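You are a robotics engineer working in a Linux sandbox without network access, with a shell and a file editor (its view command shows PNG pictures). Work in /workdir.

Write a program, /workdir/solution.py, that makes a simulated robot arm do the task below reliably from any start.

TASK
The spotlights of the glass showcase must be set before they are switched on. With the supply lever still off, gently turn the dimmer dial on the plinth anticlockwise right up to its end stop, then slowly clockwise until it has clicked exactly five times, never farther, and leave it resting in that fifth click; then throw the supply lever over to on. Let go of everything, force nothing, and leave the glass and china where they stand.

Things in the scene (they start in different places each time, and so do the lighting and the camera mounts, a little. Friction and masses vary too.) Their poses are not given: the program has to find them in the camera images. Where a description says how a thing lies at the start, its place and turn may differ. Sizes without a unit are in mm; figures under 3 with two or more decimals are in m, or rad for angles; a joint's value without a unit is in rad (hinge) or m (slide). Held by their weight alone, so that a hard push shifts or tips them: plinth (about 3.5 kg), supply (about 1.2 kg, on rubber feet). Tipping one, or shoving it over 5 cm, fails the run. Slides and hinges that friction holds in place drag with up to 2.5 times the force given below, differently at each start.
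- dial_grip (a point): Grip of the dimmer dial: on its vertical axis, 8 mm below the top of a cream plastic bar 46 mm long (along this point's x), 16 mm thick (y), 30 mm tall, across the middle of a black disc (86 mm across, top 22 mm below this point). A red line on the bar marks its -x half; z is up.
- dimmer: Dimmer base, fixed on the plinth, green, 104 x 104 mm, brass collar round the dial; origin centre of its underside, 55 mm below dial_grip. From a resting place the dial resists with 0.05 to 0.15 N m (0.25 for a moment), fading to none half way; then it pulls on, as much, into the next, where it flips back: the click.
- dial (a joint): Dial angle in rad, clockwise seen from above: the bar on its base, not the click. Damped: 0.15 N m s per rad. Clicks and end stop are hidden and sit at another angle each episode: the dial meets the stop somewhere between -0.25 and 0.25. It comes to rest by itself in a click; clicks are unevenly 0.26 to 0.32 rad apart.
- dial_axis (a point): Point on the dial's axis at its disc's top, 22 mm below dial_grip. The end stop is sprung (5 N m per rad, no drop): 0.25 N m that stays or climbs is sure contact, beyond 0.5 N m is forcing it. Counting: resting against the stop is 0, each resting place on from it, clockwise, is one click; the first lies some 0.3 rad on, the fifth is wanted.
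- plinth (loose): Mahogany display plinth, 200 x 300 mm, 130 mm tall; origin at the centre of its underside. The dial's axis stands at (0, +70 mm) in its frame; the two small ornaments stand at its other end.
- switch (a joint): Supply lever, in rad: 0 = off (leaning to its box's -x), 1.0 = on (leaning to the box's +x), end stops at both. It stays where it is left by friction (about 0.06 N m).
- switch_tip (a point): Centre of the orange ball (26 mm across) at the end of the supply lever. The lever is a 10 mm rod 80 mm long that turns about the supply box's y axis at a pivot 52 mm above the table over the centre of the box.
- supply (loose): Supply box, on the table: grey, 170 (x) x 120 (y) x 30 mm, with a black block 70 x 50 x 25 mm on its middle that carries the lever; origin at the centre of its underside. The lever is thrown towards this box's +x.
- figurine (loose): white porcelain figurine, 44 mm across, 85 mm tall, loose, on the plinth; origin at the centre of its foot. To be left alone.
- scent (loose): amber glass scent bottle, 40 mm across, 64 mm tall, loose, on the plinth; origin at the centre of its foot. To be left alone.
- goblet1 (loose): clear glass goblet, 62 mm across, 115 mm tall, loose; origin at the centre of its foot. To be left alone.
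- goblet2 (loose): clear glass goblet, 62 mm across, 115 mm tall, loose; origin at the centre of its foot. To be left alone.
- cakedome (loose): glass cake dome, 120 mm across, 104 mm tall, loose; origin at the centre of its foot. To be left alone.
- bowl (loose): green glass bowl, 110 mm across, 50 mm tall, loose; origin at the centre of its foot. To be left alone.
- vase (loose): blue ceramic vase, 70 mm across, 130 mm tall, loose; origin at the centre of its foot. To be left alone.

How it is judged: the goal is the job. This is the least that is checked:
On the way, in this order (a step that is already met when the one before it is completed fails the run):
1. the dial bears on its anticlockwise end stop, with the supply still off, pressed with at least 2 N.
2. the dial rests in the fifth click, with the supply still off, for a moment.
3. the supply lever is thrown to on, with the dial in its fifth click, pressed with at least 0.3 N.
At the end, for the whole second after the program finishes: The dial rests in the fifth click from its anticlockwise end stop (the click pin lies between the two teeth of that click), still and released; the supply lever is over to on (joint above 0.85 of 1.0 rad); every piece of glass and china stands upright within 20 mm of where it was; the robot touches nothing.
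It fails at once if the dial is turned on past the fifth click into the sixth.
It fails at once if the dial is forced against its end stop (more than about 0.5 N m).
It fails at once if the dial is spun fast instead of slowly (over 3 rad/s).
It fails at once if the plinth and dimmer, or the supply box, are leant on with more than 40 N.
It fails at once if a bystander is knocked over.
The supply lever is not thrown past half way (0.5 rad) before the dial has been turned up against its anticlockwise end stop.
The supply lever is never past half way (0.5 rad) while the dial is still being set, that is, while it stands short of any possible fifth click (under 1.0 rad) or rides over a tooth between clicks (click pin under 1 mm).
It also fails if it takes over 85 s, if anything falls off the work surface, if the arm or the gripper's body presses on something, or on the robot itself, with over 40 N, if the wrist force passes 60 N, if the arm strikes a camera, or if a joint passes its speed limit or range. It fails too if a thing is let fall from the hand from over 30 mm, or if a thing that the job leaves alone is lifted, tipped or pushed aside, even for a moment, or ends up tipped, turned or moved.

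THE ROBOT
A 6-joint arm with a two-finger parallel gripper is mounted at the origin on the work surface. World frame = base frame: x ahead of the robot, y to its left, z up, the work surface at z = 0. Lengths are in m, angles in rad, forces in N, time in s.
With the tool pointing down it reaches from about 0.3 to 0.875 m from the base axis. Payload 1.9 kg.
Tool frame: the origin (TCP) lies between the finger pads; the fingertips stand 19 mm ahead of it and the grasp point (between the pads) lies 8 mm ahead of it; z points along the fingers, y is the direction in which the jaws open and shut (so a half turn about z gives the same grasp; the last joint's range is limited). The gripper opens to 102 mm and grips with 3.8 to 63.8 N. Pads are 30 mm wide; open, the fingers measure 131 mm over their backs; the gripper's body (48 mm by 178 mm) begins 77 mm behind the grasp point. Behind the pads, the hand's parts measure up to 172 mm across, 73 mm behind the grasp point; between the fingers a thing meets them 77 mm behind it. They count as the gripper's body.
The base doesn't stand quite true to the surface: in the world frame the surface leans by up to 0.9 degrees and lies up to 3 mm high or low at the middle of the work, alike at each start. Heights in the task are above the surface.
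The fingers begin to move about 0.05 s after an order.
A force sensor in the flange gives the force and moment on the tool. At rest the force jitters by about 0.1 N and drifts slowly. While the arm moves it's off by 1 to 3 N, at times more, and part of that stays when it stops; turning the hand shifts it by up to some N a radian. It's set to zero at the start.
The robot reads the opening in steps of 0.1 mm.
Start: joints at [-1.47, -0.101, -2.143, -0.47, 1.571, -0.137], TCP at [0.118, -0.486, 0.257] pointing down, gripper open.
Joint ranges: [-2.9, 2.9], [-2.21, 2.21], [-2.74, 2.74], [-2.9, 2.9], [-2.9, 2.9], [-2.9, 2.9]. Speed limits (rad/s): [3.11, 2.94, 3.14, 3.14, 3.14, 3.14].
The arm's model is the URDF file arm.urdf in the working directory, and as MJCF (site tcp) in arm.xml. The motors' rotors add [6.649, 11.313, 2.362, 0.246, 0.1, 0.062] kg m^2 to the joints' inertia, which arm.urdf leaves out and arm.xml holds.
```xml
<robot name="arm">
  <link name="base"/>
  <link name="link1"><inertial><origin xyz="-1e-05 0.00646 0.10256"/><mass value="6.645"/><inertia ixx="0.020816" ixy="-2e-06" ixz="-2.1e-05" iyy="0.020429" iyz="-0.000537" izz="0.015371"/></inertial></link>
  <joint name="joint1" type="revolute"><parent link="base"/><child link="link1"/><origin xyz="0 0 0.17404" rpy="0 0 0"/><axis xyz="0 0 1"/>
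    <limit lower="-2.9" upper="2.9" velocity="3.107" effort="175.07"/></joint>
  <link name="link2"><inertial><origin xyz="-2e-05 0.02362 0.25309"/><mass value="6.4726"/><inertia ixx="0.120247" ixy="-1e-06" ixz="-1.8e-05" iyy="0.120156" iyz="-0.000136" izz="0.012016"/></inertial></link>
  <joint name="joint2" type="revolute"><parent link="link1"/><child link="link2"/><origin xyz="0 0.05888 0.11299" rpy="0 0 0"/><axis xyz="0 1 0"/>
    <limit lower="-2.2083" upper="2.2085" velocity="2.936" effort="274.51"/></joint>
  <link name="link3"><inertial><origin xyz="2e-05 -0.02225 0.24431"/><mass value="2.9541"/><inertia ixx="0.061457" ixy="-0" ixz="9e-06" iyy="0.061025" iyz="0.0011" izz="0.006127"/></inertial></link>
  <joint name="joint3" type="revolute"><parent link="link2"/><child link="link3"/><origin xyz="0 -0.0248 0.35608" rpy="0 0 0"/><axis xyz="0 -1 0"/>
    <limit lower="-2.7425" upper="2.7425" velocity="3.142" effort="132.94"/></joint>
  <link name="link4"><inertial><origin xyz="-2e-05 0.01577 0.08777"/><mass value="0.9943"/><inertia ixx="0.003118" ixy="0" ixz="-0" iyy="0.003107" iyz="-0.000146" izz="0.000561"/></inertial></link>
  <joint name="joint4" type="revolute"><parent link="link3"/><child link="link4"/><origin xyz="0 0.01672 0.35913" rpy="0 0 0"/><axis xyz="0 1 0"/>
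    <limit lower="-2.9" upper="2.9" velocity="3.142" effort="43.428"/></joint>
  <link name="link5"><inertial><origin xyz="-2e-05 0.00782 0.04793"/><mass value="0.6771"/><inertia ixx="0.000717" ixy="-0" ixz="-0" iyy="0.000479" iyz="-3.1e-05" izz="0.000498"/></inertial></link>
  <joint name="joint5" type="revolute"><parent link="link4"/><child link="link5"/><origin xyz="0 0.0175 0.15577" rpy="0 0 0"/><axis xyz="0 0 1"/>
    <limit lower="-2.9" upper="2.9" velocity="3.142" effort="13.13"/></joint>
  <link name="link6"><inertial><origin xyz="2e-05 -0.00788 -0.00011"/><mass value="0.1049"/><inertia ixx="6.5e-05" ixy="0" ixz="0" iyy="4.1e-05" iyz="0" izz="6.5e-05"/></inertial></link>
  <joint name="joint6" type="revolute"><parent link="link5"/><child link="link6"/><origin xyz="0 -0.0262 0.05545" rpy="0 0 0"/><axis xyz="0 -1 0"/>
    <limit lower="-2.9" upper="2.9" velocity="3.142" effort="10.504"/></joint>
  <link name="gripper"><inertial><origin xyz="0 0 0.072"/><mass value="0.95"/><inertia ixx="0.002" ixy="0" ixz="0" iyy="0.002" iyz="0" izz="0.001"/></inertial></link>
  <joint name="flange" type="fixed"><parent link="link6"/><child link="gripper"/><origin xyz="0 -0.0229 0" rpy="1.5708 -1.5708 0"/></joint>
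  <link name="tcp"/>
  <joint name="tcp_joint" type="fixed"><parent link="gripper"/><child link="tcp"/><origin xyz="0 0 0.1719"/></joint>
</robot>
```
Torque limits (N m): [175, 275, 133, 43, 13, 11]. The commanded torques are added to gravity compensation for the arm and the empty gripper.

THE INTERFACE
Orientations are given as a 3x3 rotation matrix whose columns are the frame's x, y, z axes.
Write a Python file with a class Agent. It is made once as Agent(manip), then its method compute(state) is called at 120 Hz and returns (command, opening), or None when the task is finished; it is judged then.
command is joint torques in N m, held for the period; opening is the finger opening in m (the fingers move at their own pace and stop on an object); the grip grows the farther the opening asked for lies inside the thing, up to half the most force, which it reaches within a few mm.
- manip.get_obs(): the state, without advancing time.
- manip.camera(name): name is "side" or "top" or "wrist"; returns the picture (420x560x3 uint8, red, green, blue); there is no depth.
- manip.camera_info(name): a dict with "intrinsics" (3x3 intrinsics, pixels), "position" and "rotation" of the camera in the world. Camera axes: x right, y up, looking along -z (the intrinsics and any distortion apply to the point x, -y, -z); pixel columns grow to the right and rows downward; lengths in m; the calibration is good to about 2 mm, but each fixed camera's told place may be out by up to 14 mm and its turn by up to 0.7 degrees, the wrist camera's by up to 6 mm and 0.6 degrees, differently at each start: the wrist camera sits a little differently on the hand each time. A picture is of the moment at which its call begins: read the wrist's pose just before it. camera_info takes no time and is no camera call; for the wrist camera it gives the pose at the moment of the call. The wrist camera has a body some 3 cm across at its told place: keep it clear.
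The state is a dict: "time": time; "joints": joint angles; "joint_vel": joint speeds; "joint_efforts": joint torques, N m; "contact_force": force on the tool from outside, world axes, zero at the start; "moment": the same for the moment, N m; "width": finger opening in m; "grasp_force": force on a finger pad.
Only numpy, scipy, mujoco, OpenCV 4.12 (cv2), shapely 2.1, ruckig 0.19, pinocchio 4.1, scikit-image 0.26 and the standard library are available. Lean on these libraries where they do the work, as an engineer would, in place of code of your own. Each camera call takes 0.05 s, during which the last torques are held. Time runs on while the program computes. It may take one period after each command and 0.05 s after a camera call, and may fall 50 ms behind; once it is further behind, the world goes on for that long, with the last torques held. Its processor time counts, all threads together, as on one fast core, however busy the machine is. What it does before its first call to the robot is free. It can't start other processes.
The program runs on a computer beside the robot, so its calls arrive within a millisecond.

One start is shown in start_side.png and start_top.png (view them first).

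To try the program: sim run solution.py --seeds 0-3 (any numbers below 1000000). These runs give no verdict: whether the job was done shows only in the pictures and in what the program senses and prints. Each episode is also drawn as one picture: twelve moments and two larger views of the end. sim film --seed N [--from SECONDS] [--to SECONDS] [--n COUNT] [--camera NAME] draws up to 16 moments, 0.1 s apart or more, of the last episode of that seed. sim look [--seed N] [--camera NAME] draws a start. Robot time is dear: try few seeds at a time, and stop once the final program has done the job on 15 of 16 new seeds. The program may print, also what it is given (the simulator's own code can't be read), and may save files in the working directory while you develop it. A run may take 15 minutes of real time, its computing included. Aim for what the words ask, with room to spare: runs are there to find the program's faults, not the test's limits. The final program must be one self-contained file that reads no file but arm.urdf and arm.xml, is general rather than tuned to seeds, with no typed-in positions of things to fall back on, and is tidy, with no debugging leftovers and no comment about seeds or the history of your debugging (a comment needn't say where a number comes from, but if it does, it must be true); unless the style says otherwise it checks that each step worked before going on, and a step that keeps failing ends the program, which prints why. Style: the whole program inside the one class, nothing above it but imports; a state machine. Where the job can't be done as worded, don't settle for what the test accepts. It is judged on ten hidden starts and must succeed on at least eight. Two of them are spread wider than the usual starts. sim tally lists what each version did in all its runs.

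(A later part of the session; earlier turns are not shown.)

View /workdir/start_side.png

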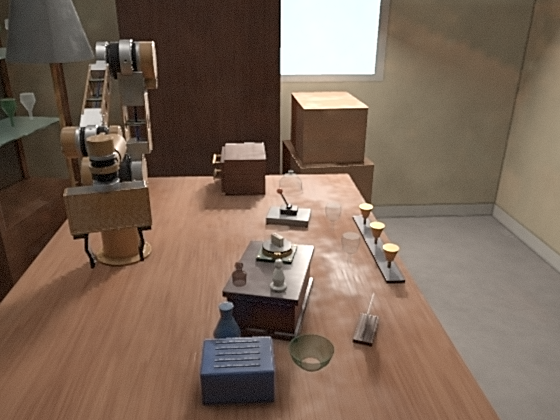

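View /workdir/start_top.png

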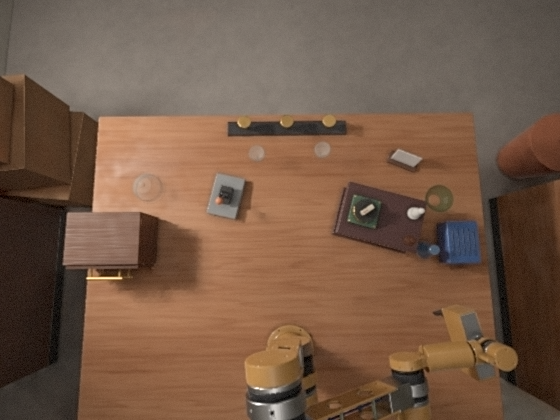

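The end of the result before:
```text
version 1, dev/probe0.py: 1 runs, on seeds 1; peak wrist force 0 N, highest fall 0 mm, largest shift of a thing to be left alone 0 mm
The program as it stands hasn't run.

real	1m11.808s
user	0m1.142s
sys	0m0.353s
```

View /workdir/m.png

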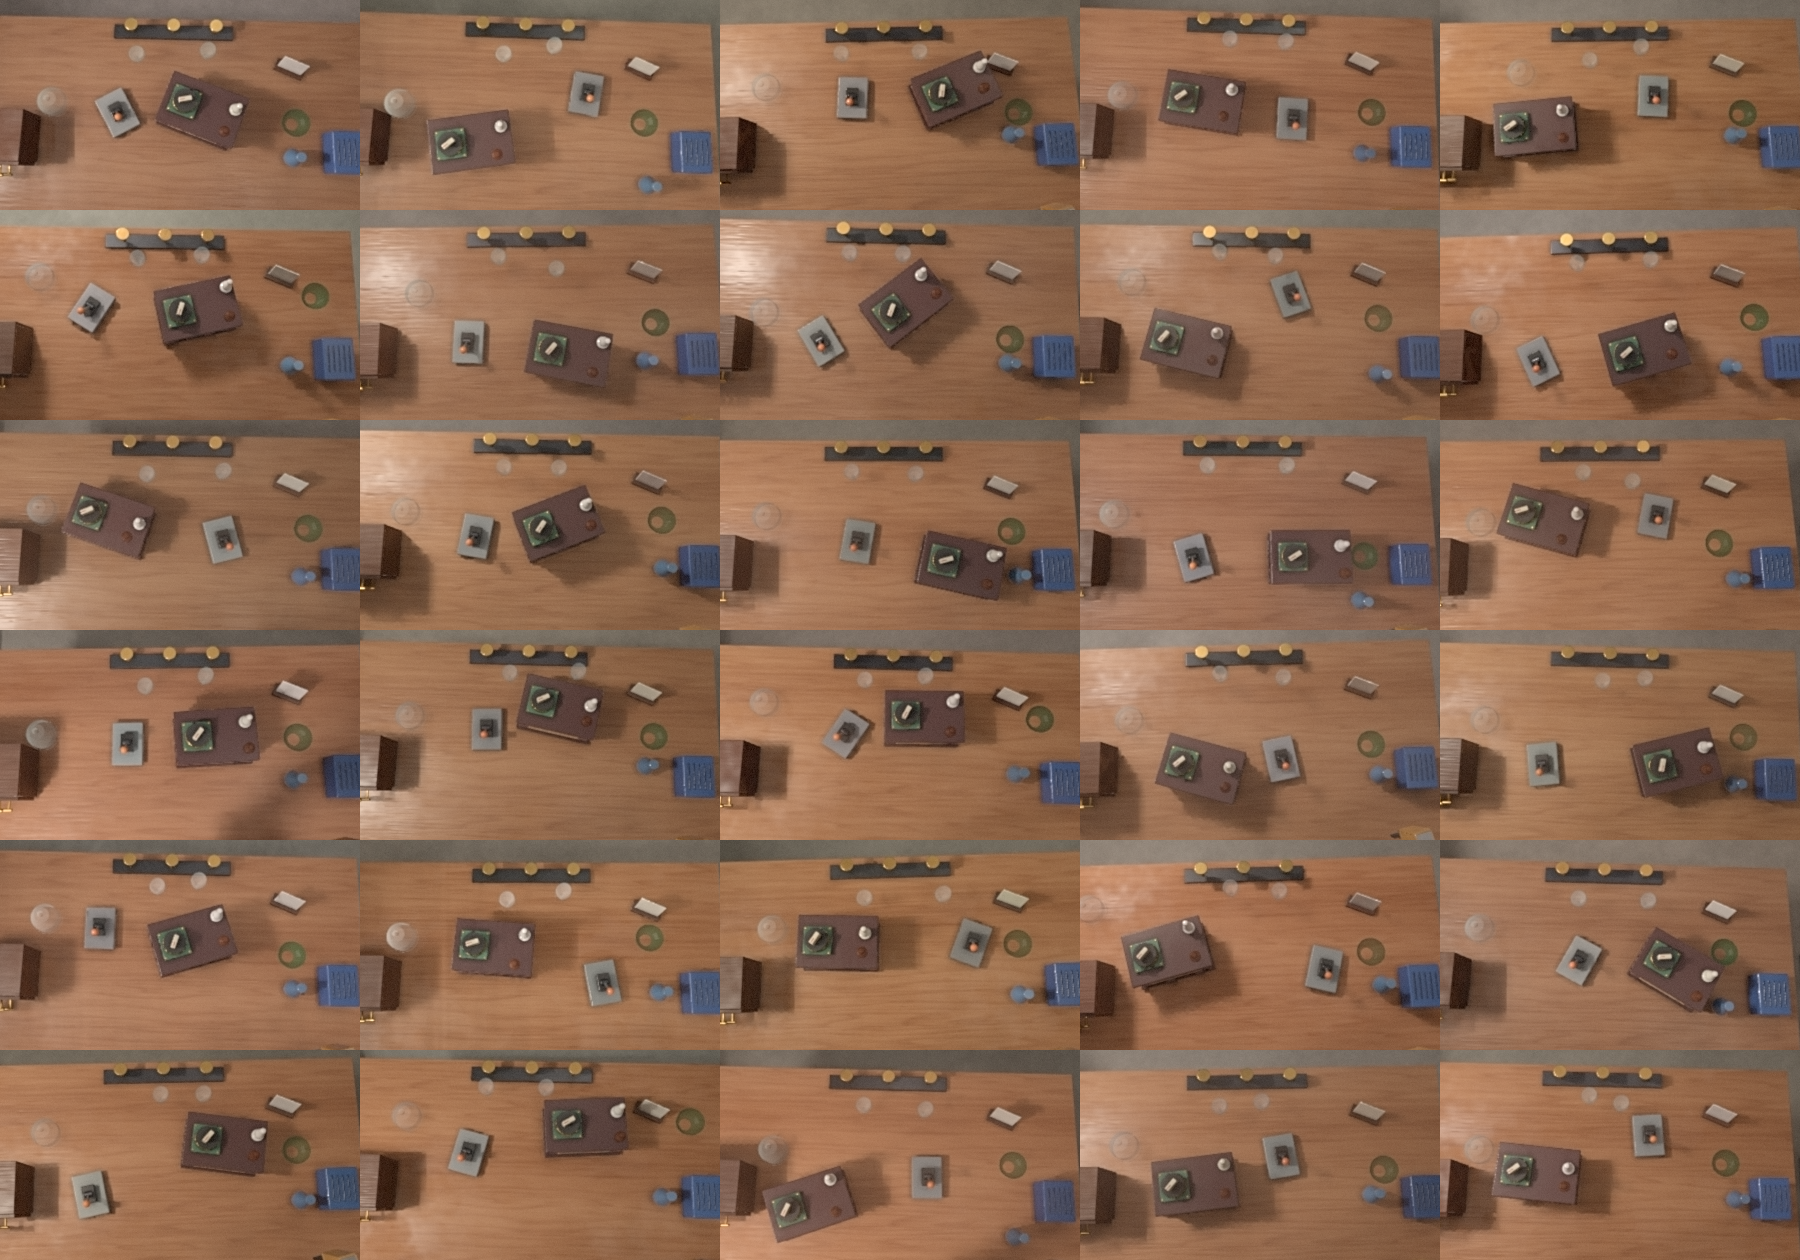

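```bash
cd /workdir; cat > dev/coarse.py <<'E'
import cv2,numpy as np,pickle,time
d=pickle.load(open('dev/p0.pkl','rb')); info=d['top'][0]
def project(cam,P):
    c=(P-cam['position'])@cam['rotation']*[1,-1,-1]
    u=c@cam['intrinsics'].T
    return u[...,:2]/u[...,2:]
def feat(img):
    l=np.log(img.astype(np.float32)+12)
    return np.dstack([0.35*l.mean(2),l[...,1]-l[...,0]])
def match(img,cam,z,patches,half,yaws,res=0.004):
    xs=np.arange(0.05,1.1,res); ys=np.arange(-0.8,0.8,res)
    G=np.stack(np.broadcast_arrays(xs[:,None],ys[None],z),-1)
    uv=project(cam,G).astype(np.float32)
    plan=cv2.remap(feat(img),uv,None,cv2.INTER_LINEAR,borderMode=cv2.BORDER_REPLICATE)
    n=int(half/res); g=np.arange(-n,n+1)*res
    best=(-1,)
    for yaw in yaws:
        c,s=np.cos(yaw),np.sin(yaw)
        x=c*g[:,None]+s*g[None]; y=-s*g[:,None]+c*g[None]
        T=cv2.GaussianBlur(feat(patches(x,y)),(0,0),0.8)
        _,sc,_,(j,i)=cv2.minMaxLoc(cv2.matchTemplate(plan,T,cv2.TM_CCOEFF_NORMED))
        if sc>best[0]: best=(sc,xs[i+n],ys[j+n],yaw)
    return best
def plinth(x,y):
    T=np.zeros(x.shape+(3,)); T[:]=(160,110,78)
    T[(abs(x)<.1)&(abs(y+.07)<.15)]=(88,60,58)
    T[(abs(x)<.052)&(abs(y)<.052)]=(70,100,62)
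    T[np.hypot(x,y)<.043]=(55,50,44)
    T[np.hypot(x,y)<.014]=(190,170,145)
    return T
def supply(x,y):
    T=np.zeros(x.shape+(3,)); T[:]=(160,110,78)
    T[(abs(x)<.085)&(abs(y)<.06)]=(122,120,113)
    T[(abs(x)<.035)&(abs(y)<.025)]=(50,46,42)
    return T
out=[]
for i in range(1,37):
    b=cv2.imread(f'dev/top/{i}.png'); img=b[...,::-1]
    t=time.process_time()
    a=match(img,info,.135,plinth,.125,np.radians(np.arange(0,360,12)))
    s=match(img,info,.03,supply,.11,np.radians(np.arange(-90,90,12)))
    print(i,np.round(a,3),np.round(s,3),round(time.process_time()-t,2))
    for r,z in((a,.135),(s,.03)):
        p=np.array([r[1],r[2],z]); u=project(info,np.array([p,p+.1*np.array([np.cos(r[3]),np.sin(r[3]),0])])).astype(int)
        cv2.line(b,tuple(u[0]),tuple(u[1]),(0,255,255),1)
    out.append(b[115:295,150:450])
cv2.imwrite('m.png',np.vstack([np.hstack(out[k:k+6]) for k in range(0,36,6)]))
E
python dev/coarse.py; python - <<'E'
import pickle,mujoco,numpy as np
np.set_printoptions(precision=4,suppress=True)
d=pickle.load(open('/workdir/dev/p0.pkl','rb'))
m=mujoco.MjModel.from_xml_path('/workdir/arm.xml');D=mujoco.MjData(m);D.qpos[:]=d['obs']['joints'];mujoco.mj_forward(m,D)
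R=D.site_xmat[0].reshape(3,3);p=D.site_xpos[0];print(p,R,D.xaxis[5],D.qfrc_bias)
i=d['wrist'][0];print(R.T@(i['position']-p),R.T@i['rotation'])
E
```

View /workdir/m.png

```text
1 [ 0.821  0.418 -0.04   5.027] [ 0.834  0.51   0.296 -0.314] 2.23
2 [0.844 0.478 0.16  5.445] [ 0.85   0.57  -0.192 -0.314] 2.22
3 [ 0.813  0.55  -0.16   5.027] [ 0.803  0.594  0.072 -0.105] 2.21
4 [0.782 0.606 0.152 6.074] [ 0.818  0.482 -0.28  -0.733] 2.21
5 [ 0.792  0.442 -0.048  4.817] [ 0.764  0.546  0.168 -0.733] 2.28
6 [0.727 0.45  0.348 1.676] [ 0.819  0.642 -0.072 -0.314] 2.25
7 [ 0.843  0.558 -0.048  5.864] [0.794 0.542 0.212 0.524] 2.26
8 [0.813 0.406 0.296 0.209] [ 0.835  0.61  -0.224 -0.314] 2.22
9 [ 0.805  0.582 -0.18   5.027] [ 0.794  0.602  0.152 -0.105] 2.25
10 [0.819 0.578 0.252 6.074] [ 0.833  0.51  -0.164 -0.105] 2.28
11 [ 0.622  0.57  -0.156  6.074] [ 0.817  0.602 -0.172 -0.105] 2.22
12 [ 0.787  0.558 -0.028  5.027] [ 0.782  0.602  0.32  -0.524] 2.28
13 [ 0.868  0.418 -0.064  6.074] [ 0.8    0.462  0.248 -0.105] 2.3
14 [7.900e-01 5.540e-01 4.000e-03 5.236e+00] [0.785 0.466 0.28  0.524] 2.42
15 [0.772 0.466 0.312 6.074] [ 0.864  0.65  -0.164  0.314] 2.39
16 [ 0.788  0.402 -0.048  5.027] [0.82  0.386 0.292 0.524] 2.74
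17 [0.759 0.598 0.304 5.864] [ 0.806  0.502 -0.204  0.314] 2.41
18 [ 0.795  0.53  -0.032  0.419] [ 0.782  0.526  0.22  -0.105] 2.25
19 [ 0.857  0.41  -0.188  6.074] [ 0.85   0.502  0.132 -0.105] 2.27
20 [ 0.836  0.426 -0.148  0.   ] [0.828 0.438 0.228 0.314] 2.29
21 [0.776 0.598 0.324 6.074] [ 0.828  0.602 -0.184 -0.314] 2.34
22 [ 0.815  0.538 -0.092  0.209] [ 0.846  0.534  0.172 -0.105] 2.23
23 [ 0.819  0.674 -0.044  6.074] [ 0.811  0.594  0.176 -0.105] 2.23
24 [ 0.818  0.618 -0.056  0.   ] [ 0.801  0.578  0.18  -0.524] 2.23
25 [0.796 0.45  0.256 6.074] [ 0.767  0.47  -0.12   0.105] 2.22
26 [ 0.811  0.426 -0.176  5.027] [0.807 0.454 0.268 0.105] 2.22
27 [ 0.858  0.55  -0.012  0.209] [ 0.856  0.642  0.284 -0.105] 2.21
28 [0.82  0.55  0.212 6.074] [ 0.877  0.41  -0.28   0.105] 2.24
29 [0.76  0.566 0.276 6.074] [ 0.824  0.57  -0.324 -0.314] 2.28
30 [ 0.632  0.446 -0.264  6.074] [ 0.838  0.462 -0.288 -0.314] 2.29
31 [ 0.84   0.49  -0.184  5.655] [ 0.828  0.506  0.128 -0.524] 2.29
32 [ 0.848  0.602 -0.132  6.074] [0.776 0.414 0.32  0.314] 2.46
33 [ 0.76   0.662 -0.136  4.817] [ 0.834  0.582  0.252 -0.314] 2.36
34 [0.676 0.35  0.372 1.885] [ 0.852  0.474 -0.14  -0.105] 2.32
35 [0.691 0.438 0.284 4.817] [ 0.803  0.558 -0.12   0.105] 2.27
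36 [0.701 0.498 0.352 6.074] [ 0.821  0.646 -0.152  0.105] 2.24
[ 0.1177 -0.4855  0.2567] [[ 0.2356 -0.9719 -0.0002]
 [-0.9719 -0.2356  0.0019]
 [-0.0019 -0.0003 -1.    ]] [-0.0002  0.0019 -1.    ] [  0.     -15.6367  19.2553  -4.3927  -0.0001  -0.    ]
[ 0.0807 -0.0073 -0.1511] [[ 0.0004  0.961   0.2765]
 [ 1.     -0.0005  0.0002]
 [ 0.0003  0.2765 -0.961 ]]
```

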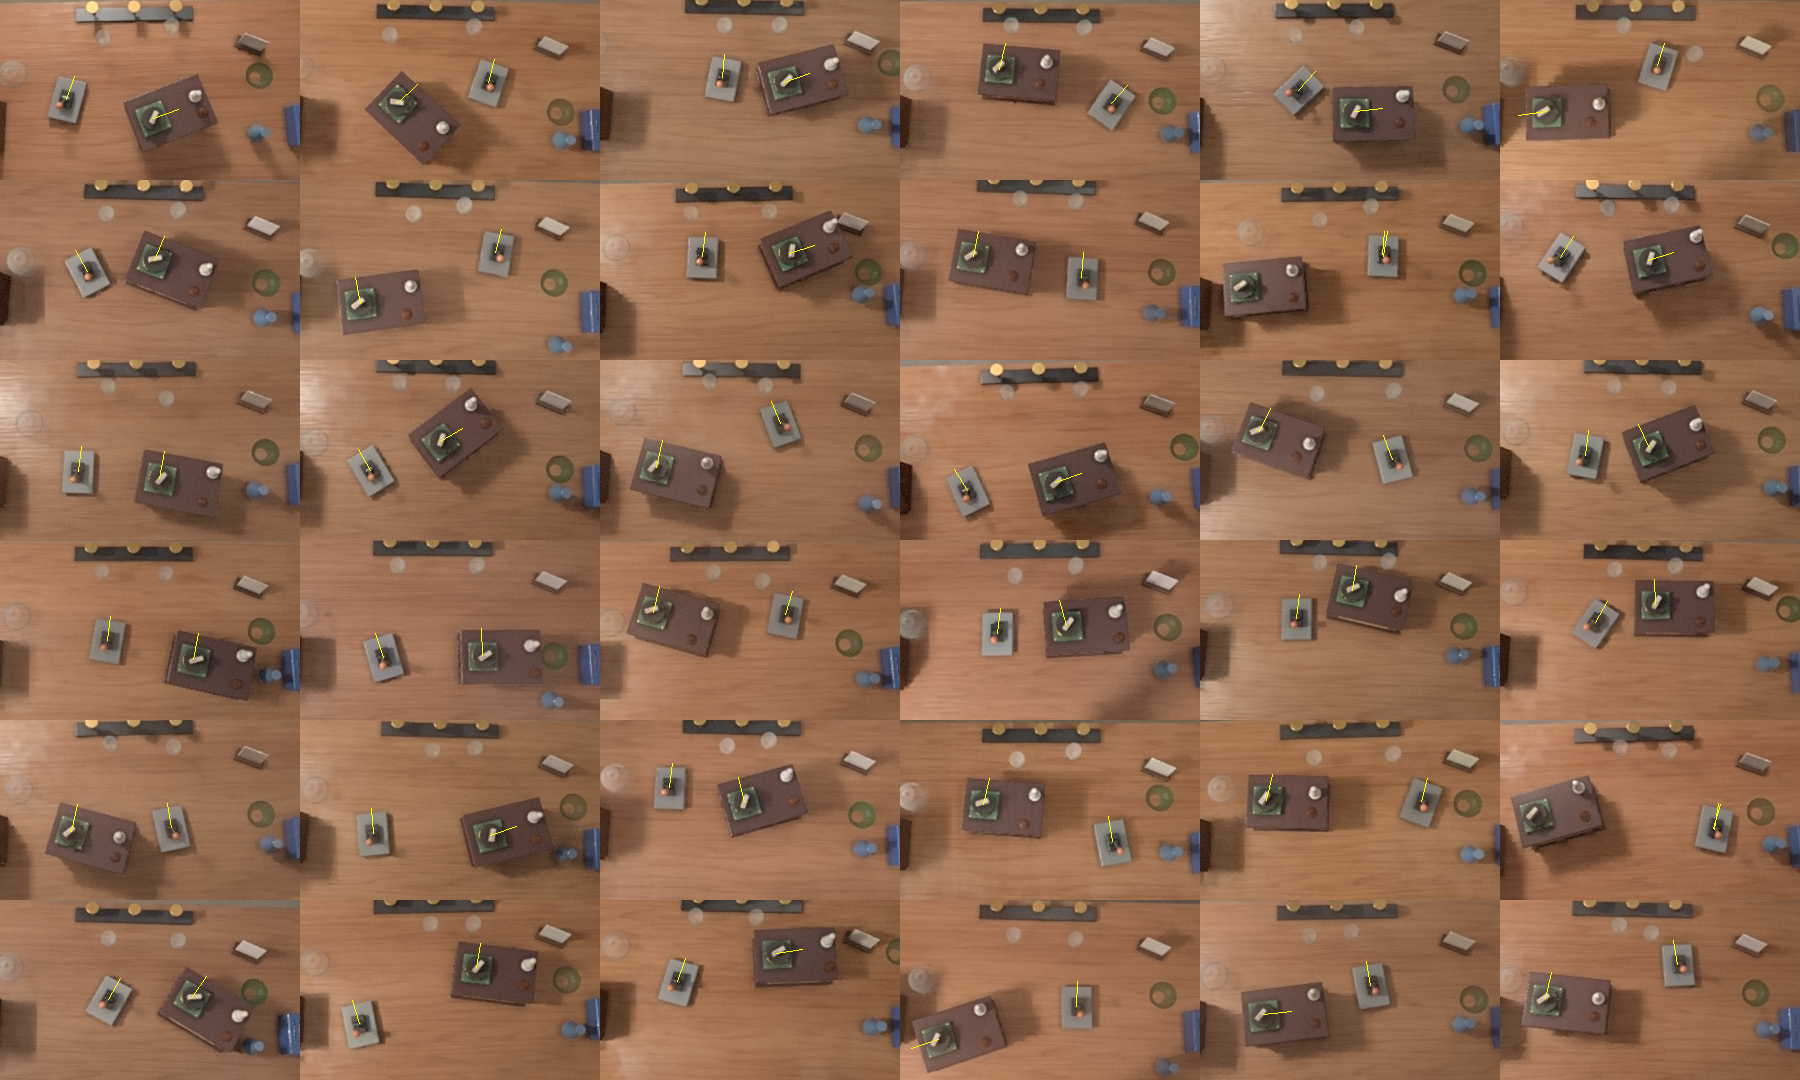

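```bash
cd /workdir; sed -i 's/plinth,.125,np.radians(np.arange(0,360,12))/plinth,.072,np.radians(np.arange(0,90,10))/' dev/coarse.py; python dev/coarse.py | cut -c1-80
cat > dev/probe1.py <<'E'
import cv2, mujoco, pickle, os
import numpy as np
class Agent:
    DT=1/120
    def __init__(self,manip):
        self.manip=manip
        self.model=mujoco.MjModel.from_xml_path('arm.xml'); self.data=mujoco.MjData(self.model)
        self.obs=manip.get_obs()
        self.q_ref=np.array(self.obs['joints']); self.v_ref=np.zeros(6); self.bias=np.zeros(6)
        self.opening=0.102; self.log=[]; self.g=self.run()
    def compute(self,st):
        self.obs=st
        try: tau=next(self.g)
        except StopIteration: return None
        self.log.append(np.r_[st['time'],st['joints'],self.q_ref,st['contact_force'],st['moment'],tau,st['width']])
        return tau,self.opening
    def fk(self,q):
        self.data.qpos[:]=q; mujoco.mj_kinematics(self.model,self.data); mujoco.mj_comPos(self.model,self.data)
        return self.data.site_xpos[0].copy(),self.data.site_xmat[0].reshape(3,3).copy()
    def ik(self,p,spin,axis=(0,0,-1)):
        q=self.q_ref.copy(); q[5]=spin; J=np.zeros((6,6))
        for _ in range(60):
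            at,R=self.fk(q); e=np.r_[p-at,R[:,:2].T@np.cross(R[:,2],axis)]
            if np.abs(e).max()<1e-7: return q
            mujoco.mj_jacSite(self.model,self.data,J[:3],J[3:],0)
            d=np.linalg.solve(np.vstack([J[:3],R[:,:2].T@J[3:]])[:,:5],e)
            q[:5]+=d*min(1,0.3/np.abs(d).max())
        raise RuntimeError('ik')
    def servo(self,q_ref):
        v=(q_ref-self.q_ref)/self.DT; a=(v-self.v_ref)/self.DT
        self.q_ref,self.v_ref=q_ref,v
        q,qd=self.obs['joints'],self.obs['joint_vel']
        self.data.qpos[:]=q; mujoco.mj_forward(self.model,self.data)
        M=np.zeros((6,6)); mujoco.mj_fullM(self.model,M,self.data.qM) if hasattr(self.data,'qM') else None
        w=np.array([24,24,24,30,30,36.])
        e=q_ref-q
        self.bias+=M@(w*w*e)*4*self.DT
        return M@(a+w*w*e+1.6*w*(v-qd))+self.bias
    def move(self,q1,speed=1.0):
        q0=self.q_ref; T=max(0.6,1.875*np.abs((q1-q0)/[1,1,1,1,1,2]).max()/speed); n=int(T/self.DT)
        for s in np.arange(1,n+1)/n:
            yield self.servo(q0+(q1-q0)*s**3*(10-15*s+6*s*s))
        for _ in range(40): yield self.servo(q1)
    @staticmethod
    def project(cam,P):
        u=((P-cam['position'])@cam['rotation']*[1,-1,-1])@cam['intrinsics'].T
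        return u[...,:2]/u[...,2:]
    def match(self,img,cam,z,patches,half,yaws,res=0.004):
        def feat(img):
            l=np.log(img.astype(np.float32)+12)
            return np.dstack([0.35*l.mean(2),l[...,1]-l[...,0]])
        xs=np.arange(0.05,1.1,res); ys=np.arange(-0.8,0.8,res)
        G=np.stack(np.broadcast_arrays(xs[:,None],ys[None],z),-1)
        plan=cv2.remap(feat(img),self.project(cam,G).astype(np.float32),None,cv2.INTER_LINEAR,borderMode=cv2.BORDER_REPLICATE)
        n=int(half/res); g=np.arange(-n,n+1)*res; best=(-1,)
        for yaw in yaws:
            c,s=np.cos(yaw),np.sin(yaw)
            x=c*g[:,None]+s*g[None]; y=-s*g[:,None]+c*g[None]
            T=cv2.GaussianBlur(feat(patches(x,y)),(0,0),0.8)
            _,sc,_,(j,i)=cv2.minMaxLoc(cv2.matchTemplate(plan,T,cv2.TM_CCOEFF_NORMED))
            if sc>best[0]: best=(sc,xs[i+n],ys[j+n],yaw)
        return best
    def run(self):
        def plinth(x,y):
            T=np.zeros(x.shape+(3,)); T[:]=(88,60,58)
            T[(abs(x)<.052)&(abs(y)<.052)]=(70,100,62)
            T[np.hypot(x,y)<.043]=(55,50,44)
            T[np.hypot(x,y)<.014]=(190,170,145)
            return T
        def supply(x,y):
            T=np.zeros(x.shape+(3,)); T[:]=(160,110,78)
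            T[(abs(x)<.085)&(abs(y)<.06)]=(122,120,113)
            T[(abs(x)<.035)&(abs(y)<.025)]=(50,46,42)
            return T
        cam=self.manip.camera_info('top'); img=self.manip.camera('top')
        a=self.match(img,cam,.135,plinth,.072,np.radians(np.arange(0,90,10)))
        s=self.match(img,cam,.03,supply,.11,np.radians(np.arange(-90,90,12)))
        print(a,s); out=dict(top=(cam,img),a=a,s=s,views=[])
        yield np.zeros(6)
        p,_=self.fk(self.q_ref)
        yield from self.move(self.ik(np.r_[p[:2],.33],self.q_ref[5]))
        yield from self.move(self.ik(np.r_[a[1:3],.33],0))
        for name,r,z,spins in (('dial',a,.29,(-1.6,0,1.6)),('supply',s,.27,(1.6,0,-1.6))):
            for k,spin in enumerate(spins):
                q=self.ik(np.r_[r[1:3],z],spin); _,R=self.fk(q)
                q=self.ik(np.r_[r[1:3],z]-0.025*R[:,0],spin)
                if k==0:
                    yield from self.move(self.ik(self.fk(self.q_ref)[0]*[1,1,0]+[0,0,.32],self.q_ref[5]))
                yield from self.move(q)
                o=self.manip.get_obs(); cam=self.manip.camera_info('wrist'); img=self.manip.camera('wrist')
                out['views'].append((name,o['joints'],cam,img))
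                yield self.bias
        out['log']=np.array(self.log)
        pickle.dump(out,open('dev/v_%d_%d.pkl'%(a[1]*1000,a[2]*1000),'wb'))
E
python -c "
import mujoco;print(mujoco.__version__, mujoco.mj_fullM.__doc__)
m=mujoco.MjModel.from_xml_path('arm.xml');print(hasattr(mujoco.MjData(m),'qM'))"
```

```text
1 [ 0.778  0.418 -0.04   0.349] [ 0.834  0.51   0.296 -0.314] 1.33
2 [0.743 0.478 0.16  0.873] [ 0.85   0.57  -0.192 -0.314] 1.29
3 [ 0.769  0.55  -0.16   0.175] [ 0.803  0.594  0.072 -0.105] 1.29
4 [0.719 0.606 0.152 1.396] [ 0.818  0.482 -0.28  -0.733] 1.35
5 [ 0.74   0.438 -0.044  0.   ] [ 0.764  0.546  0.168 -0.733] 1.31
6 [0.697 0.45  0.348 0.   ] [ 0.819  0.642 -0.072 -0.314] 1.27
7 [ 0.741  0.558 -0.048  1.222] [0.794 0.542 0.212 0.524] 1.29
8 [0.727 0.406 0.296 0.175] [ 0.835  0.61  -0.224 -0.314] 1.27
9 [ 0.758  0.582 -0.18   0.349] [ 0.794  0.602  0.152 -0.105] 1.29
10 [0.693 0.578 0.256 1.396] [ 0.833  0.51  -0.164 -0.105] 1.29
11 [0.562 0.47  0.36  0.175] [ 0.817  0.602 -0.172 -0.105] 1.29
12 [ 0.752  0.558 -0.028  0.175] [ 0.782  0.602  0.32  -0.524] 1.26
13 [ 0.801  0.418 -0.064  1.396] [ 0.8    0.462  0.248 -0.105] 1.28
14 [0.741 0.554 0.004 0.698] [0.785 0.466 0.28  0.524] 1.27
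15 [0.671 0.466 0.312 1.396] [ 0.864  0.65  -0.164  0.314] 1.26
16 [ 0.747  0.402 -0.048  0.175] [0.82  0.386 0.292 0.524] 1.27
17 [0.697 0.598 0.304 1.222] [ 0.806  0.502 -0.204  0.314] 1.26
18 [ 0.752  0.53  -0.032  0.349] [ 0.782  0.526  0.22  -0.105] 1.27
19 [ 0.783  0.41  -0.188  1.396] [ 0.85   0.502  0.132 -0.105] 1.3
20 [ 0.757  0.426 -0.148  0.   ] [0.828 0.438 0.228 0.314] 1.28
21 [0.653 0.598 0.324 1.222] [ 0.828  0.602 -0.184 -0.314] 1.28
22 [ 0.721  0.538 -0.092  0.175] [ 0.846  0.534  0.172 -0.105] 1.3
23 [ 0.737  0.674 -0.044  1.396] [ 0.811  0.594  0.176 -0.105] 1.3
24 [ 0.728  0.618 -0.052  0.   ] [ 0.801  0.578  0.18  -0.524] 1.49
25 [0.682 0.45  0.256 1.222] [ 0.767  0.47  -0.12   0.105] 1.46
26 [ 0.76   0.426 -0.176  0.175] [0.807 0.454 0.268 0.105] 1.77
27 [ 0.789  0.55  -0.012  0.175] [ 0.856  0.642  0.284 -0.105] 1.53
28 [0.772 0.55  0.212 1.396] [ 0.877  0.41  -0.28   0.105] 1.38
29 [0.635 0.57  0.276 1.396] [ 0.824  0.57  -0.324 -0.314] 1.53
30 [0.536 0.514 0.388 0.349] [ 0.838  0.462 -0.288 -0.314] 1.5
31 [ 0.771  0.49  -0.184  1.047] [ 0.828  0.506  0.128 -0.524] 1.54
32 [ 0.769  0.602 -0.132  1.396] [0.776 0.414 0.32  0.314] 1.91
33 [ 0.646  0.658 -0.132  0.   ] [ 0.834  0.582  0.252 -0.314] 1.66
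34 [0.63  0.354 0.372 0.349] [ 0.852  0.474 -0.14  -0.105] 1.87
35 [0.631 0.438 0.288 0.175] [ 0.803  0.558 -0.12   0.105] 1.57
36 [0.604 0.498 0.352 1.396] [ 0.821  0.646 -0.152  0.105] 1.58
3.10.0 mj_fullM(m: mujoco._structs.MjModel, d: mujoco._structs.MjData, dst: typing.Annotated[numpy.typing.NDArray[numpy.float64], "[m, n]", "flags.writeable", "flags.c_contiguous"]) -> None

Convert sparse inertia matrix into full (i.e. dense) matrix.

True
```

```bash
cd /workdir; python - <<'E'
import re
s=open('dev/coarse.py').read()
s=s.replace("""    G=np.stack(np.broadcast_arrays(xs[:,None],ys[None],z),-1)
    uv=project(cam,G).astype(np.float32)
    plan=cv2.remap(feat(img),uv,None,cv2.INTER_LINEAR,borderMode=cv2.BORDER_REPLICATE)
""","""    F=feat(img)
    plan=np.dstack([cv2.remap(F[...,k].copy(),project(cam,np.stack(np.broadcast_arrays(xs[:,None],ys[None],z[k]),-1)).astype(np.float32),None,cv2.INTER_LINEAR,borderMode=cv2.BORDER_REPLICATE) for k in (0,1)])
    allm=-1
""").replace("""        _,sc,_,(j,i)=cv2.minMaxLoc(cv2.matchTemplate(plan,T,cv2.TM_CCOEFF_NORMED))
""","""        m=cv2.matchTemplate(plan,T,cv2.TM_CCOEFF_NORMED); allm=np.maximum(allm,m)
        _,sc,_,(j,i)=cv2.minMaxLoc(m)
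""").replace("    return best\n","""    _,_,_,c=cv2.minMaxLoc(allm); cv2.circle(allm,c,15,-1,-1)
    return best+(allm.max(),)
""").replace("info,.135,plinth","info,(.185,.14),plinth").replace("info,.03,supply","info,(.04,.03),supply")
open('dev/coarse.py','w').write(s)
s=open('dev/probe1.py').read()
s=s.replace("mujoco.mj_fullM(self.model,M,self.data.qM) if hasattr(self.data,'qM') else None","mujoco.mj_fullM(self.model,self.data,M)")
open('dev/probe1.py','w').write(s)
E
python dev/coarse.py; sim run dev/probe1.py --seeds 4-6
```

```text
1 [ 0.783  0.418 -0.036  0.349  0.554] [ 0.83   0.51   0.296 -0.314  0.785] 1.95
2 [0.743 0.474 0.16  0.873 0.511] [ 0.855  0.57  -0.192 -0.314  0.735] 1.97
3 [ 0.772  0.55  -0.16   0.175  0.496] [ 0.804  0.594  0.072 -0.314  0.715] 1.71
4 [0.771 0.606 0.152 1.396 0.528] [ 0.822  0.482 -0.28  -0.733  0.745] 1.96
5 [ 0.755  0.438 -0.044  0.     0.49 ] [ 0.762  0.546  0.168 -0.733  0.695] 1.74
6 [0.718 0.45  0.344 0.    0.575] [ 0.823  0.642 -0.072 -0.314  0.799] 1.93
7 [ 0.773  0.554 -0.048  1.222  0.555] [0.794 0.542 0.212 0.524 0.718] 2.0
8 [0.76  0.406 0.296 0.175 0.521] [ 0.839  0.606 -0.224 -0.314  0.752] 1.7
9 [ 0.781  0.582 -0.18   0.349  0.498] [ 0.796  0.598  0.152 -0.105  0.745] 1.59
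10 [0.747 0.578 0.252 1.396 0.51 ] [ 0.836  0.506 -0.164 -0.105  0.764] 2.02
11 [0.58  0.47  0.356 0.175 0.513] [ 0.822  0.602 -0.172 -0.105  0.737] 1.85
12 [ 0.758  0.558 -0.028  0.175  0.49 ] [ 0.778  0.602  0.32  -0.524  0.719] 1.65
13 [ 0.808  0.418 -0.064  1.396  0.482] [ 0.799  0.462  0.248 -0.105  0.735] 1.86
14 [0.746 0.554 0.004 0.698 0.475] [0.783 0.466 0.28  0.524 0.727] 1.92
15 [0.696 0.466 0.312 1.396 0.519] [ 0.865  0.65  -0.164  0.314  0.755] 1.87
16 [ 0.754  0.402 -0.048  0.175  0.502] [0.818 0.386 0.292 0.524 0.736] 1.5
17 [0.739 0.594 0.3   1.222 0.535] [ 0.812  0.502 -0.204  0.314  0.741] 1.7
18 [ 0.763  0.53  -0.032  0.349  0.505] [ 0.778  0.526  0.22  -0.105  0.724] 1.65
19 [ 0.788  0.41  -0.184  1.396  0.514] [ 0.851  0.502  0.132 -0.105  0.726] 1.73
20 [ 0.769  0.422 -0.144  0.     0.505] [0.828 0.438 0.228 0.314 0.736] 1.85
21 [0.685 0.598 0.32  1.222 0.522] [ 0.833  0.602 -0.18  -0.314  0.742] 1.84
22 [ 0.738  0.538 -0.092  0.175  0.536] [ 0.851  0.534  0.172 -0.105  0.759] 1.85
23 [ 0.785  0.67  -0.044  1.396  0.51 ] [ 0.813  0.594  0.176 -0.105  0.754] 1.6
24 [ 0.748  0.618 -0.052  0.     0.538] [ 0.802  0.578  0.18  -0.524  0.731] 1.87
25 [0.699 0.446 0.256 1.222 0.486] [ 0.769  0.47  -0.12   0.105  0.723] 1.97
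26 [ 0.798  0.426 -0.172  0.175  0.484] [0.804 0.454 0.268 0.105 0.74 ] 1.72
27 [ 0.797  0.55  -0.012  0.175  0.525] [ 0.859  0.642  0.284 -0.105  0.759] 1.66
28 [0.793 0.55  0.212 1.396 0.554] [ 0.882  0.41  -0.28   0.105  0.769] 1.82
29 [0.701 0.566 0.272 1.396 0.514] [ 0.828  0.57  -0.324 -0.314  0.696] 2.09
30 [0.576 0.514 0.388 0.349 0.511] [ 0.843  0.462 -0.288 -0.314  0.739] 1.75
31 [ 0.786  0.486 -0.184  1.047  0.508] [ 0.829  0.506  0.128 -0.524  0.703] 1.92
32 [ 0.783  0.602 -0.132  1.396  0.538] [0.772 0.414 0.32  0.314 0.746] 1.86
33 [ 0.699  0.658 -0.136  0.     0.528] [ 0.833  0.582  0.252 -0.314  0.727] 1.87
34 [0.676 0.35  0.372 0.349 0.538] [ 0.854  0.474 -0.14  -0.105  0.769] 1.96
35 [0.672 0.434 0.284 0.175 0.536] [ 0.809  0.558 -0.12   0.105  0.758] 1.91
36 [0.661 0.494 0.348 1.396 0.509] [ 0.823  0.646 -0.152  0.105  0.717] 2.16
seed 4: ran (19.27 s, 0.48 s of it while the program computed)
  peaks (forces smoothed over 0.04 s; joint_speed as a share of its limit): {'wrist_N': 1.39, 'joint_speed': 0.64}
  printed:
    (0.721674919128418, np.float64(0.6100000000000005), np.float64(0.1520000000000008), np.float64(1.3962634015954636)) (0.8183912634849548, np.float64(0.4940000000000004), np.float64(-0.2839999999999996), np.float64(-0.5235987755982988))
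seed 5: ran (17.83 s, 0.51 s of it while the program computed)
  peaks (forces smoothed over 0.04 s; joint_speed as a share of its limit): {'wrist_N': 2.44, 'joint_speed': 0.64}
  printed:
    (0.7495348453521729, np.float64(0.43800000000000033), np.float64(-0.06399999999999939), np.float64(0.0)) (0.7653751969337463, np.float64(0.5420000000000005), np.float64(0.1440000000000008), np.float64(-0.7330382858376184))
seed 6: ran (20.12 s, 0.71 s of it while the program computed)
  peaks (forces smoothed over 0.04 s; joint_speed as a share of its limit): {'wrist_N': 1.63, 'joint_speed': 0.64}
  printed:
    (0.7036819458007812, np.float64(0.45000000000000034), np.float64(0.31600000000000095), np.float64(0.0)) (0.8205795288085938, np.float64(0.6540000000000006), np.float64(-0.09999999999999942), np.float64(-0.3141592653589793))
seed 4 drawn, picture: /workdir/pics/film_4_4.png
seed 5 drawn, picture: /workdir/pics/film_4_5.png
seed 6 drawn, picture: /workdir/pics/film_4_6.png
3 run
```

```bash
cd /workdir; python - <<'E'
s=open('dev/coarse.py').read()
s=s.replace("m=cv2.matchTemplate(plan,T,cv2.TM_CCOEFF_NORMED);","""k=int(half*.6/res); k=n-k
        m=np.maximum(cv2.matchTemplate(plan[...,1].copy(),T[...,1].copy(),cv2.TM_CCOEFF_NORMED),0)*np.maximum(cv2.matchTemplate(plan[k:-k,k:-k,0].copy(),T[k:-k,k:-k,0].copy(),cv2.TM_CCOEFF_NORMED),0);""").replace("half*.6","half*.5").replace("T=np.zeros(x.shape+(3,)); T[:]=(160,110,78)\n    T[(abs(x)<.1)&(abs(y+.07)<.15)]=(88,60,58)","T=np.zeros(x.shape+(3,)); T[:]=(88,60,58)")
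open('dev/coarse.py','w').write(s)
E
python dev/coarse.py
python - <<'E'
import pickle,glob,cv2,numpy as np
np.set_printoptions(precision=3,suppress=True)
rows=[]
for f in sorted(glob.glob('/workdir/dev/v_*.pkl')):
    d=pickle.load(open(f,'rb')); ims=[v[3][...,::-1] for v in d['views']]
    rows+= [np.hstack(ims[:3]),np.hstack(ims[3:])]
    L=d['log']; print(np.abs(L[:,1:7]-L[:,7:13]).max(0)*1e3, (L[-1,1:7]-L[-1,7:13])*1e3)
cv2.imwrite('/workdir/m.png',np.vstack(rows[:4]))
E
python -c "import matplotlib; print(matplotlib.__version__)"
```

View /workdir/m.png

```text
1 [ 0.543  0.418 -0.036  0.349  0.173] [ 0.641  0.506  0.292 -0.105  0.318] 0.28
2 [0.569 0.478 0.16  0.873 0.187] [ 0.631  0.57  -0.196 -0.314  0.194] 0.29
3 [ 0.521  0.55  -0.16   0.175  0.188] [ 0.692  0.594  0.068 -0.105  0.221] 0.28
4 [0.544 0.606 0.152 1.396 0.174] [ 0.667  0.482 -0.28  -0.733  0.248] 0.3
5 [ 0.557  0.438 -0.044  0.     0.164] [ 0.661  0.546  0.168 -0.733  0.258] 0.28
6 [0.54  0.45  0.344 0.    0.169] [ 0.629  0.65  -0.076 -0.314  0.218] 0.3
7 [ 0.557  0.558 -0.048  1.222  0.163] [0.618 0.542 0.212 0.524 0.228] 0.32
8 [0.535 0.406 0.296 0.175 0.195] [ 0.625  0.61  -0.224 -0.314  0.252] 0.32
9 [ 0.563  0.582 -0.18   0.349  0.172] [0.675 0.598 0.148 0.105 0.26 ] 0.3
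10 [0.566 0.578 0.252 1.396 0.202] [ 0.69   0.51  -0.168 -0.105  0.259] 0.27
11 [0.438 0.47  0.356 0.175 0.178] [ 0.619  0.602 -0.176 -0.105  0.292] 0.28
12 [ 0.531  0.554 -0.028  0.175  0.154] [ 0.696  0.602  0.316 -0.524  0.285] 0.27
13 [ 0.582  0.418 -0.064  1.396  0.183] [ 0.712  0.458  0.248 -0.105  0.221] 0.37
14 [0.554 0.55  0.004 0.698 0.145] [0.55  0.466 0.276 0.524 0.233] 0.3
15 [0.527 0.466 0.312 1.396 0.173] [ 0.683  0.646 -0.164  0.314  0.27 ] 0.32
16 [ 0.532  0.402 -0.048  0.175  0.172] [0.663 0.386 0.288 0.524 0.285] 0.32
17 [0.593 0.594 0.3   1.222 0.187] [ 0.729  0.506 -0.208  0.314  0.245] 0.34
18 [ 0.538  0.53  -0.032  0.349  0.148] [ 0.695  0.522  0.22  -0.105  0.316] 0.35
19 [ 0.532  0.41  -0.184  1.396  0.163] [ 0.71   0.502  0.132 -0.105  0.222] 0.31
20 [ 0.546  0.422 -0.144  0.     0.185] [0.671 0.442 0.228 0.314 0.178] 0.34
21 [0.533 0.598 0.32  1.222 0.185] [ 0.633  0.602 -0.184 -0.314  0.281] 0.32
22 [ 0.521  0.538 -0.092  0.175  0.188] [ 0.724  0.542  0.172 -0.105  0.218] 0.34
23 [ 0.542  0.67  -0.044  1.396  0.172] [0.68  0.594 0.172 0.105 0.242] 0.32
24 [ 0.496  0.618 -0.056  0.     0.193] [ 0.719  0.578  0.18  -0.524  0.239] 0.28
25 [0.541 0.446 0.256 1.222 0.185] [ 0.691  0.466 -0.12   0.105  0.247] 0.38
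26 [ 0.629  0.426 -0.172  0.175  0.171] [0.7   0.454 0.268 0.105 0.256] 0.39
27 [ 0.549  0.55  -0.012  0.175  0.187] [0.739 0.646 0.284 0.105 0.243] 0.38
28 [0.603 0.55  0.208 1.396 0.171] [ 0.748  0.41  -0.28   0.105  0.231] 0.35
29 [0.51  0.566 0.276 1.396 0.217] [ 0.523  0.57  -0.324 -0.524  0.277] 0.37
30 [0.437 0.514 0.388 0.175 0.191] [ 0.63   0.462 -0.288 -0.314  0.289] 0.33
31 [ 0.549  0.49  -0.184  1.047  0.191] [ 0.719  0.506  0.128 -0.524  0.222] 0.34
32 [ 0.534  0.602 -0.132  1.396  0.235] [0.723 0.414 0.316 0.314 0.222] 0.32
33 [ 0.482  0.658 -0.136  0.     0.212] [ 0.763  0.582  0.248 -0.314  0.256] 0.35
34 [0.472 0.354 0.372 0.349 0.162] [ 0.687  0.474 -0.144 -0.105  0.272] 0.36
35 [0.515 0.438 0.284 0.175 0.172] [ 0.646  0.562 -0.124  0.105  0.237] 0.34
36 [0.506 0.494 0.348 1.396 0.185] [ 0.633  0.646 -0.156  0.105  0.292] 0.35
[1.304 1.768 1.856 5.117 0.085 4.017] [-0.01   0.001 -0.013  0.036  0.004 -0.086]
[1.42  0.932 1.888 5.147 0.059 4.076] [-0.033  0.021  0.012 -0.045  0.005 -0.125]
[1.33  0.773 2.136 4.905 0.053 4.164] [-0.005  0.044  0.01  -0.057  0.007 -0.133]
Traceback (most recent call last):
  File "<string>", line 1, in <module>
    import matplotlib; print(matplotlib.__version__)
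    ^^^^^^^^^^^^^^^^^
ModuleNotFoundError: No module named 'matplotlib'
```

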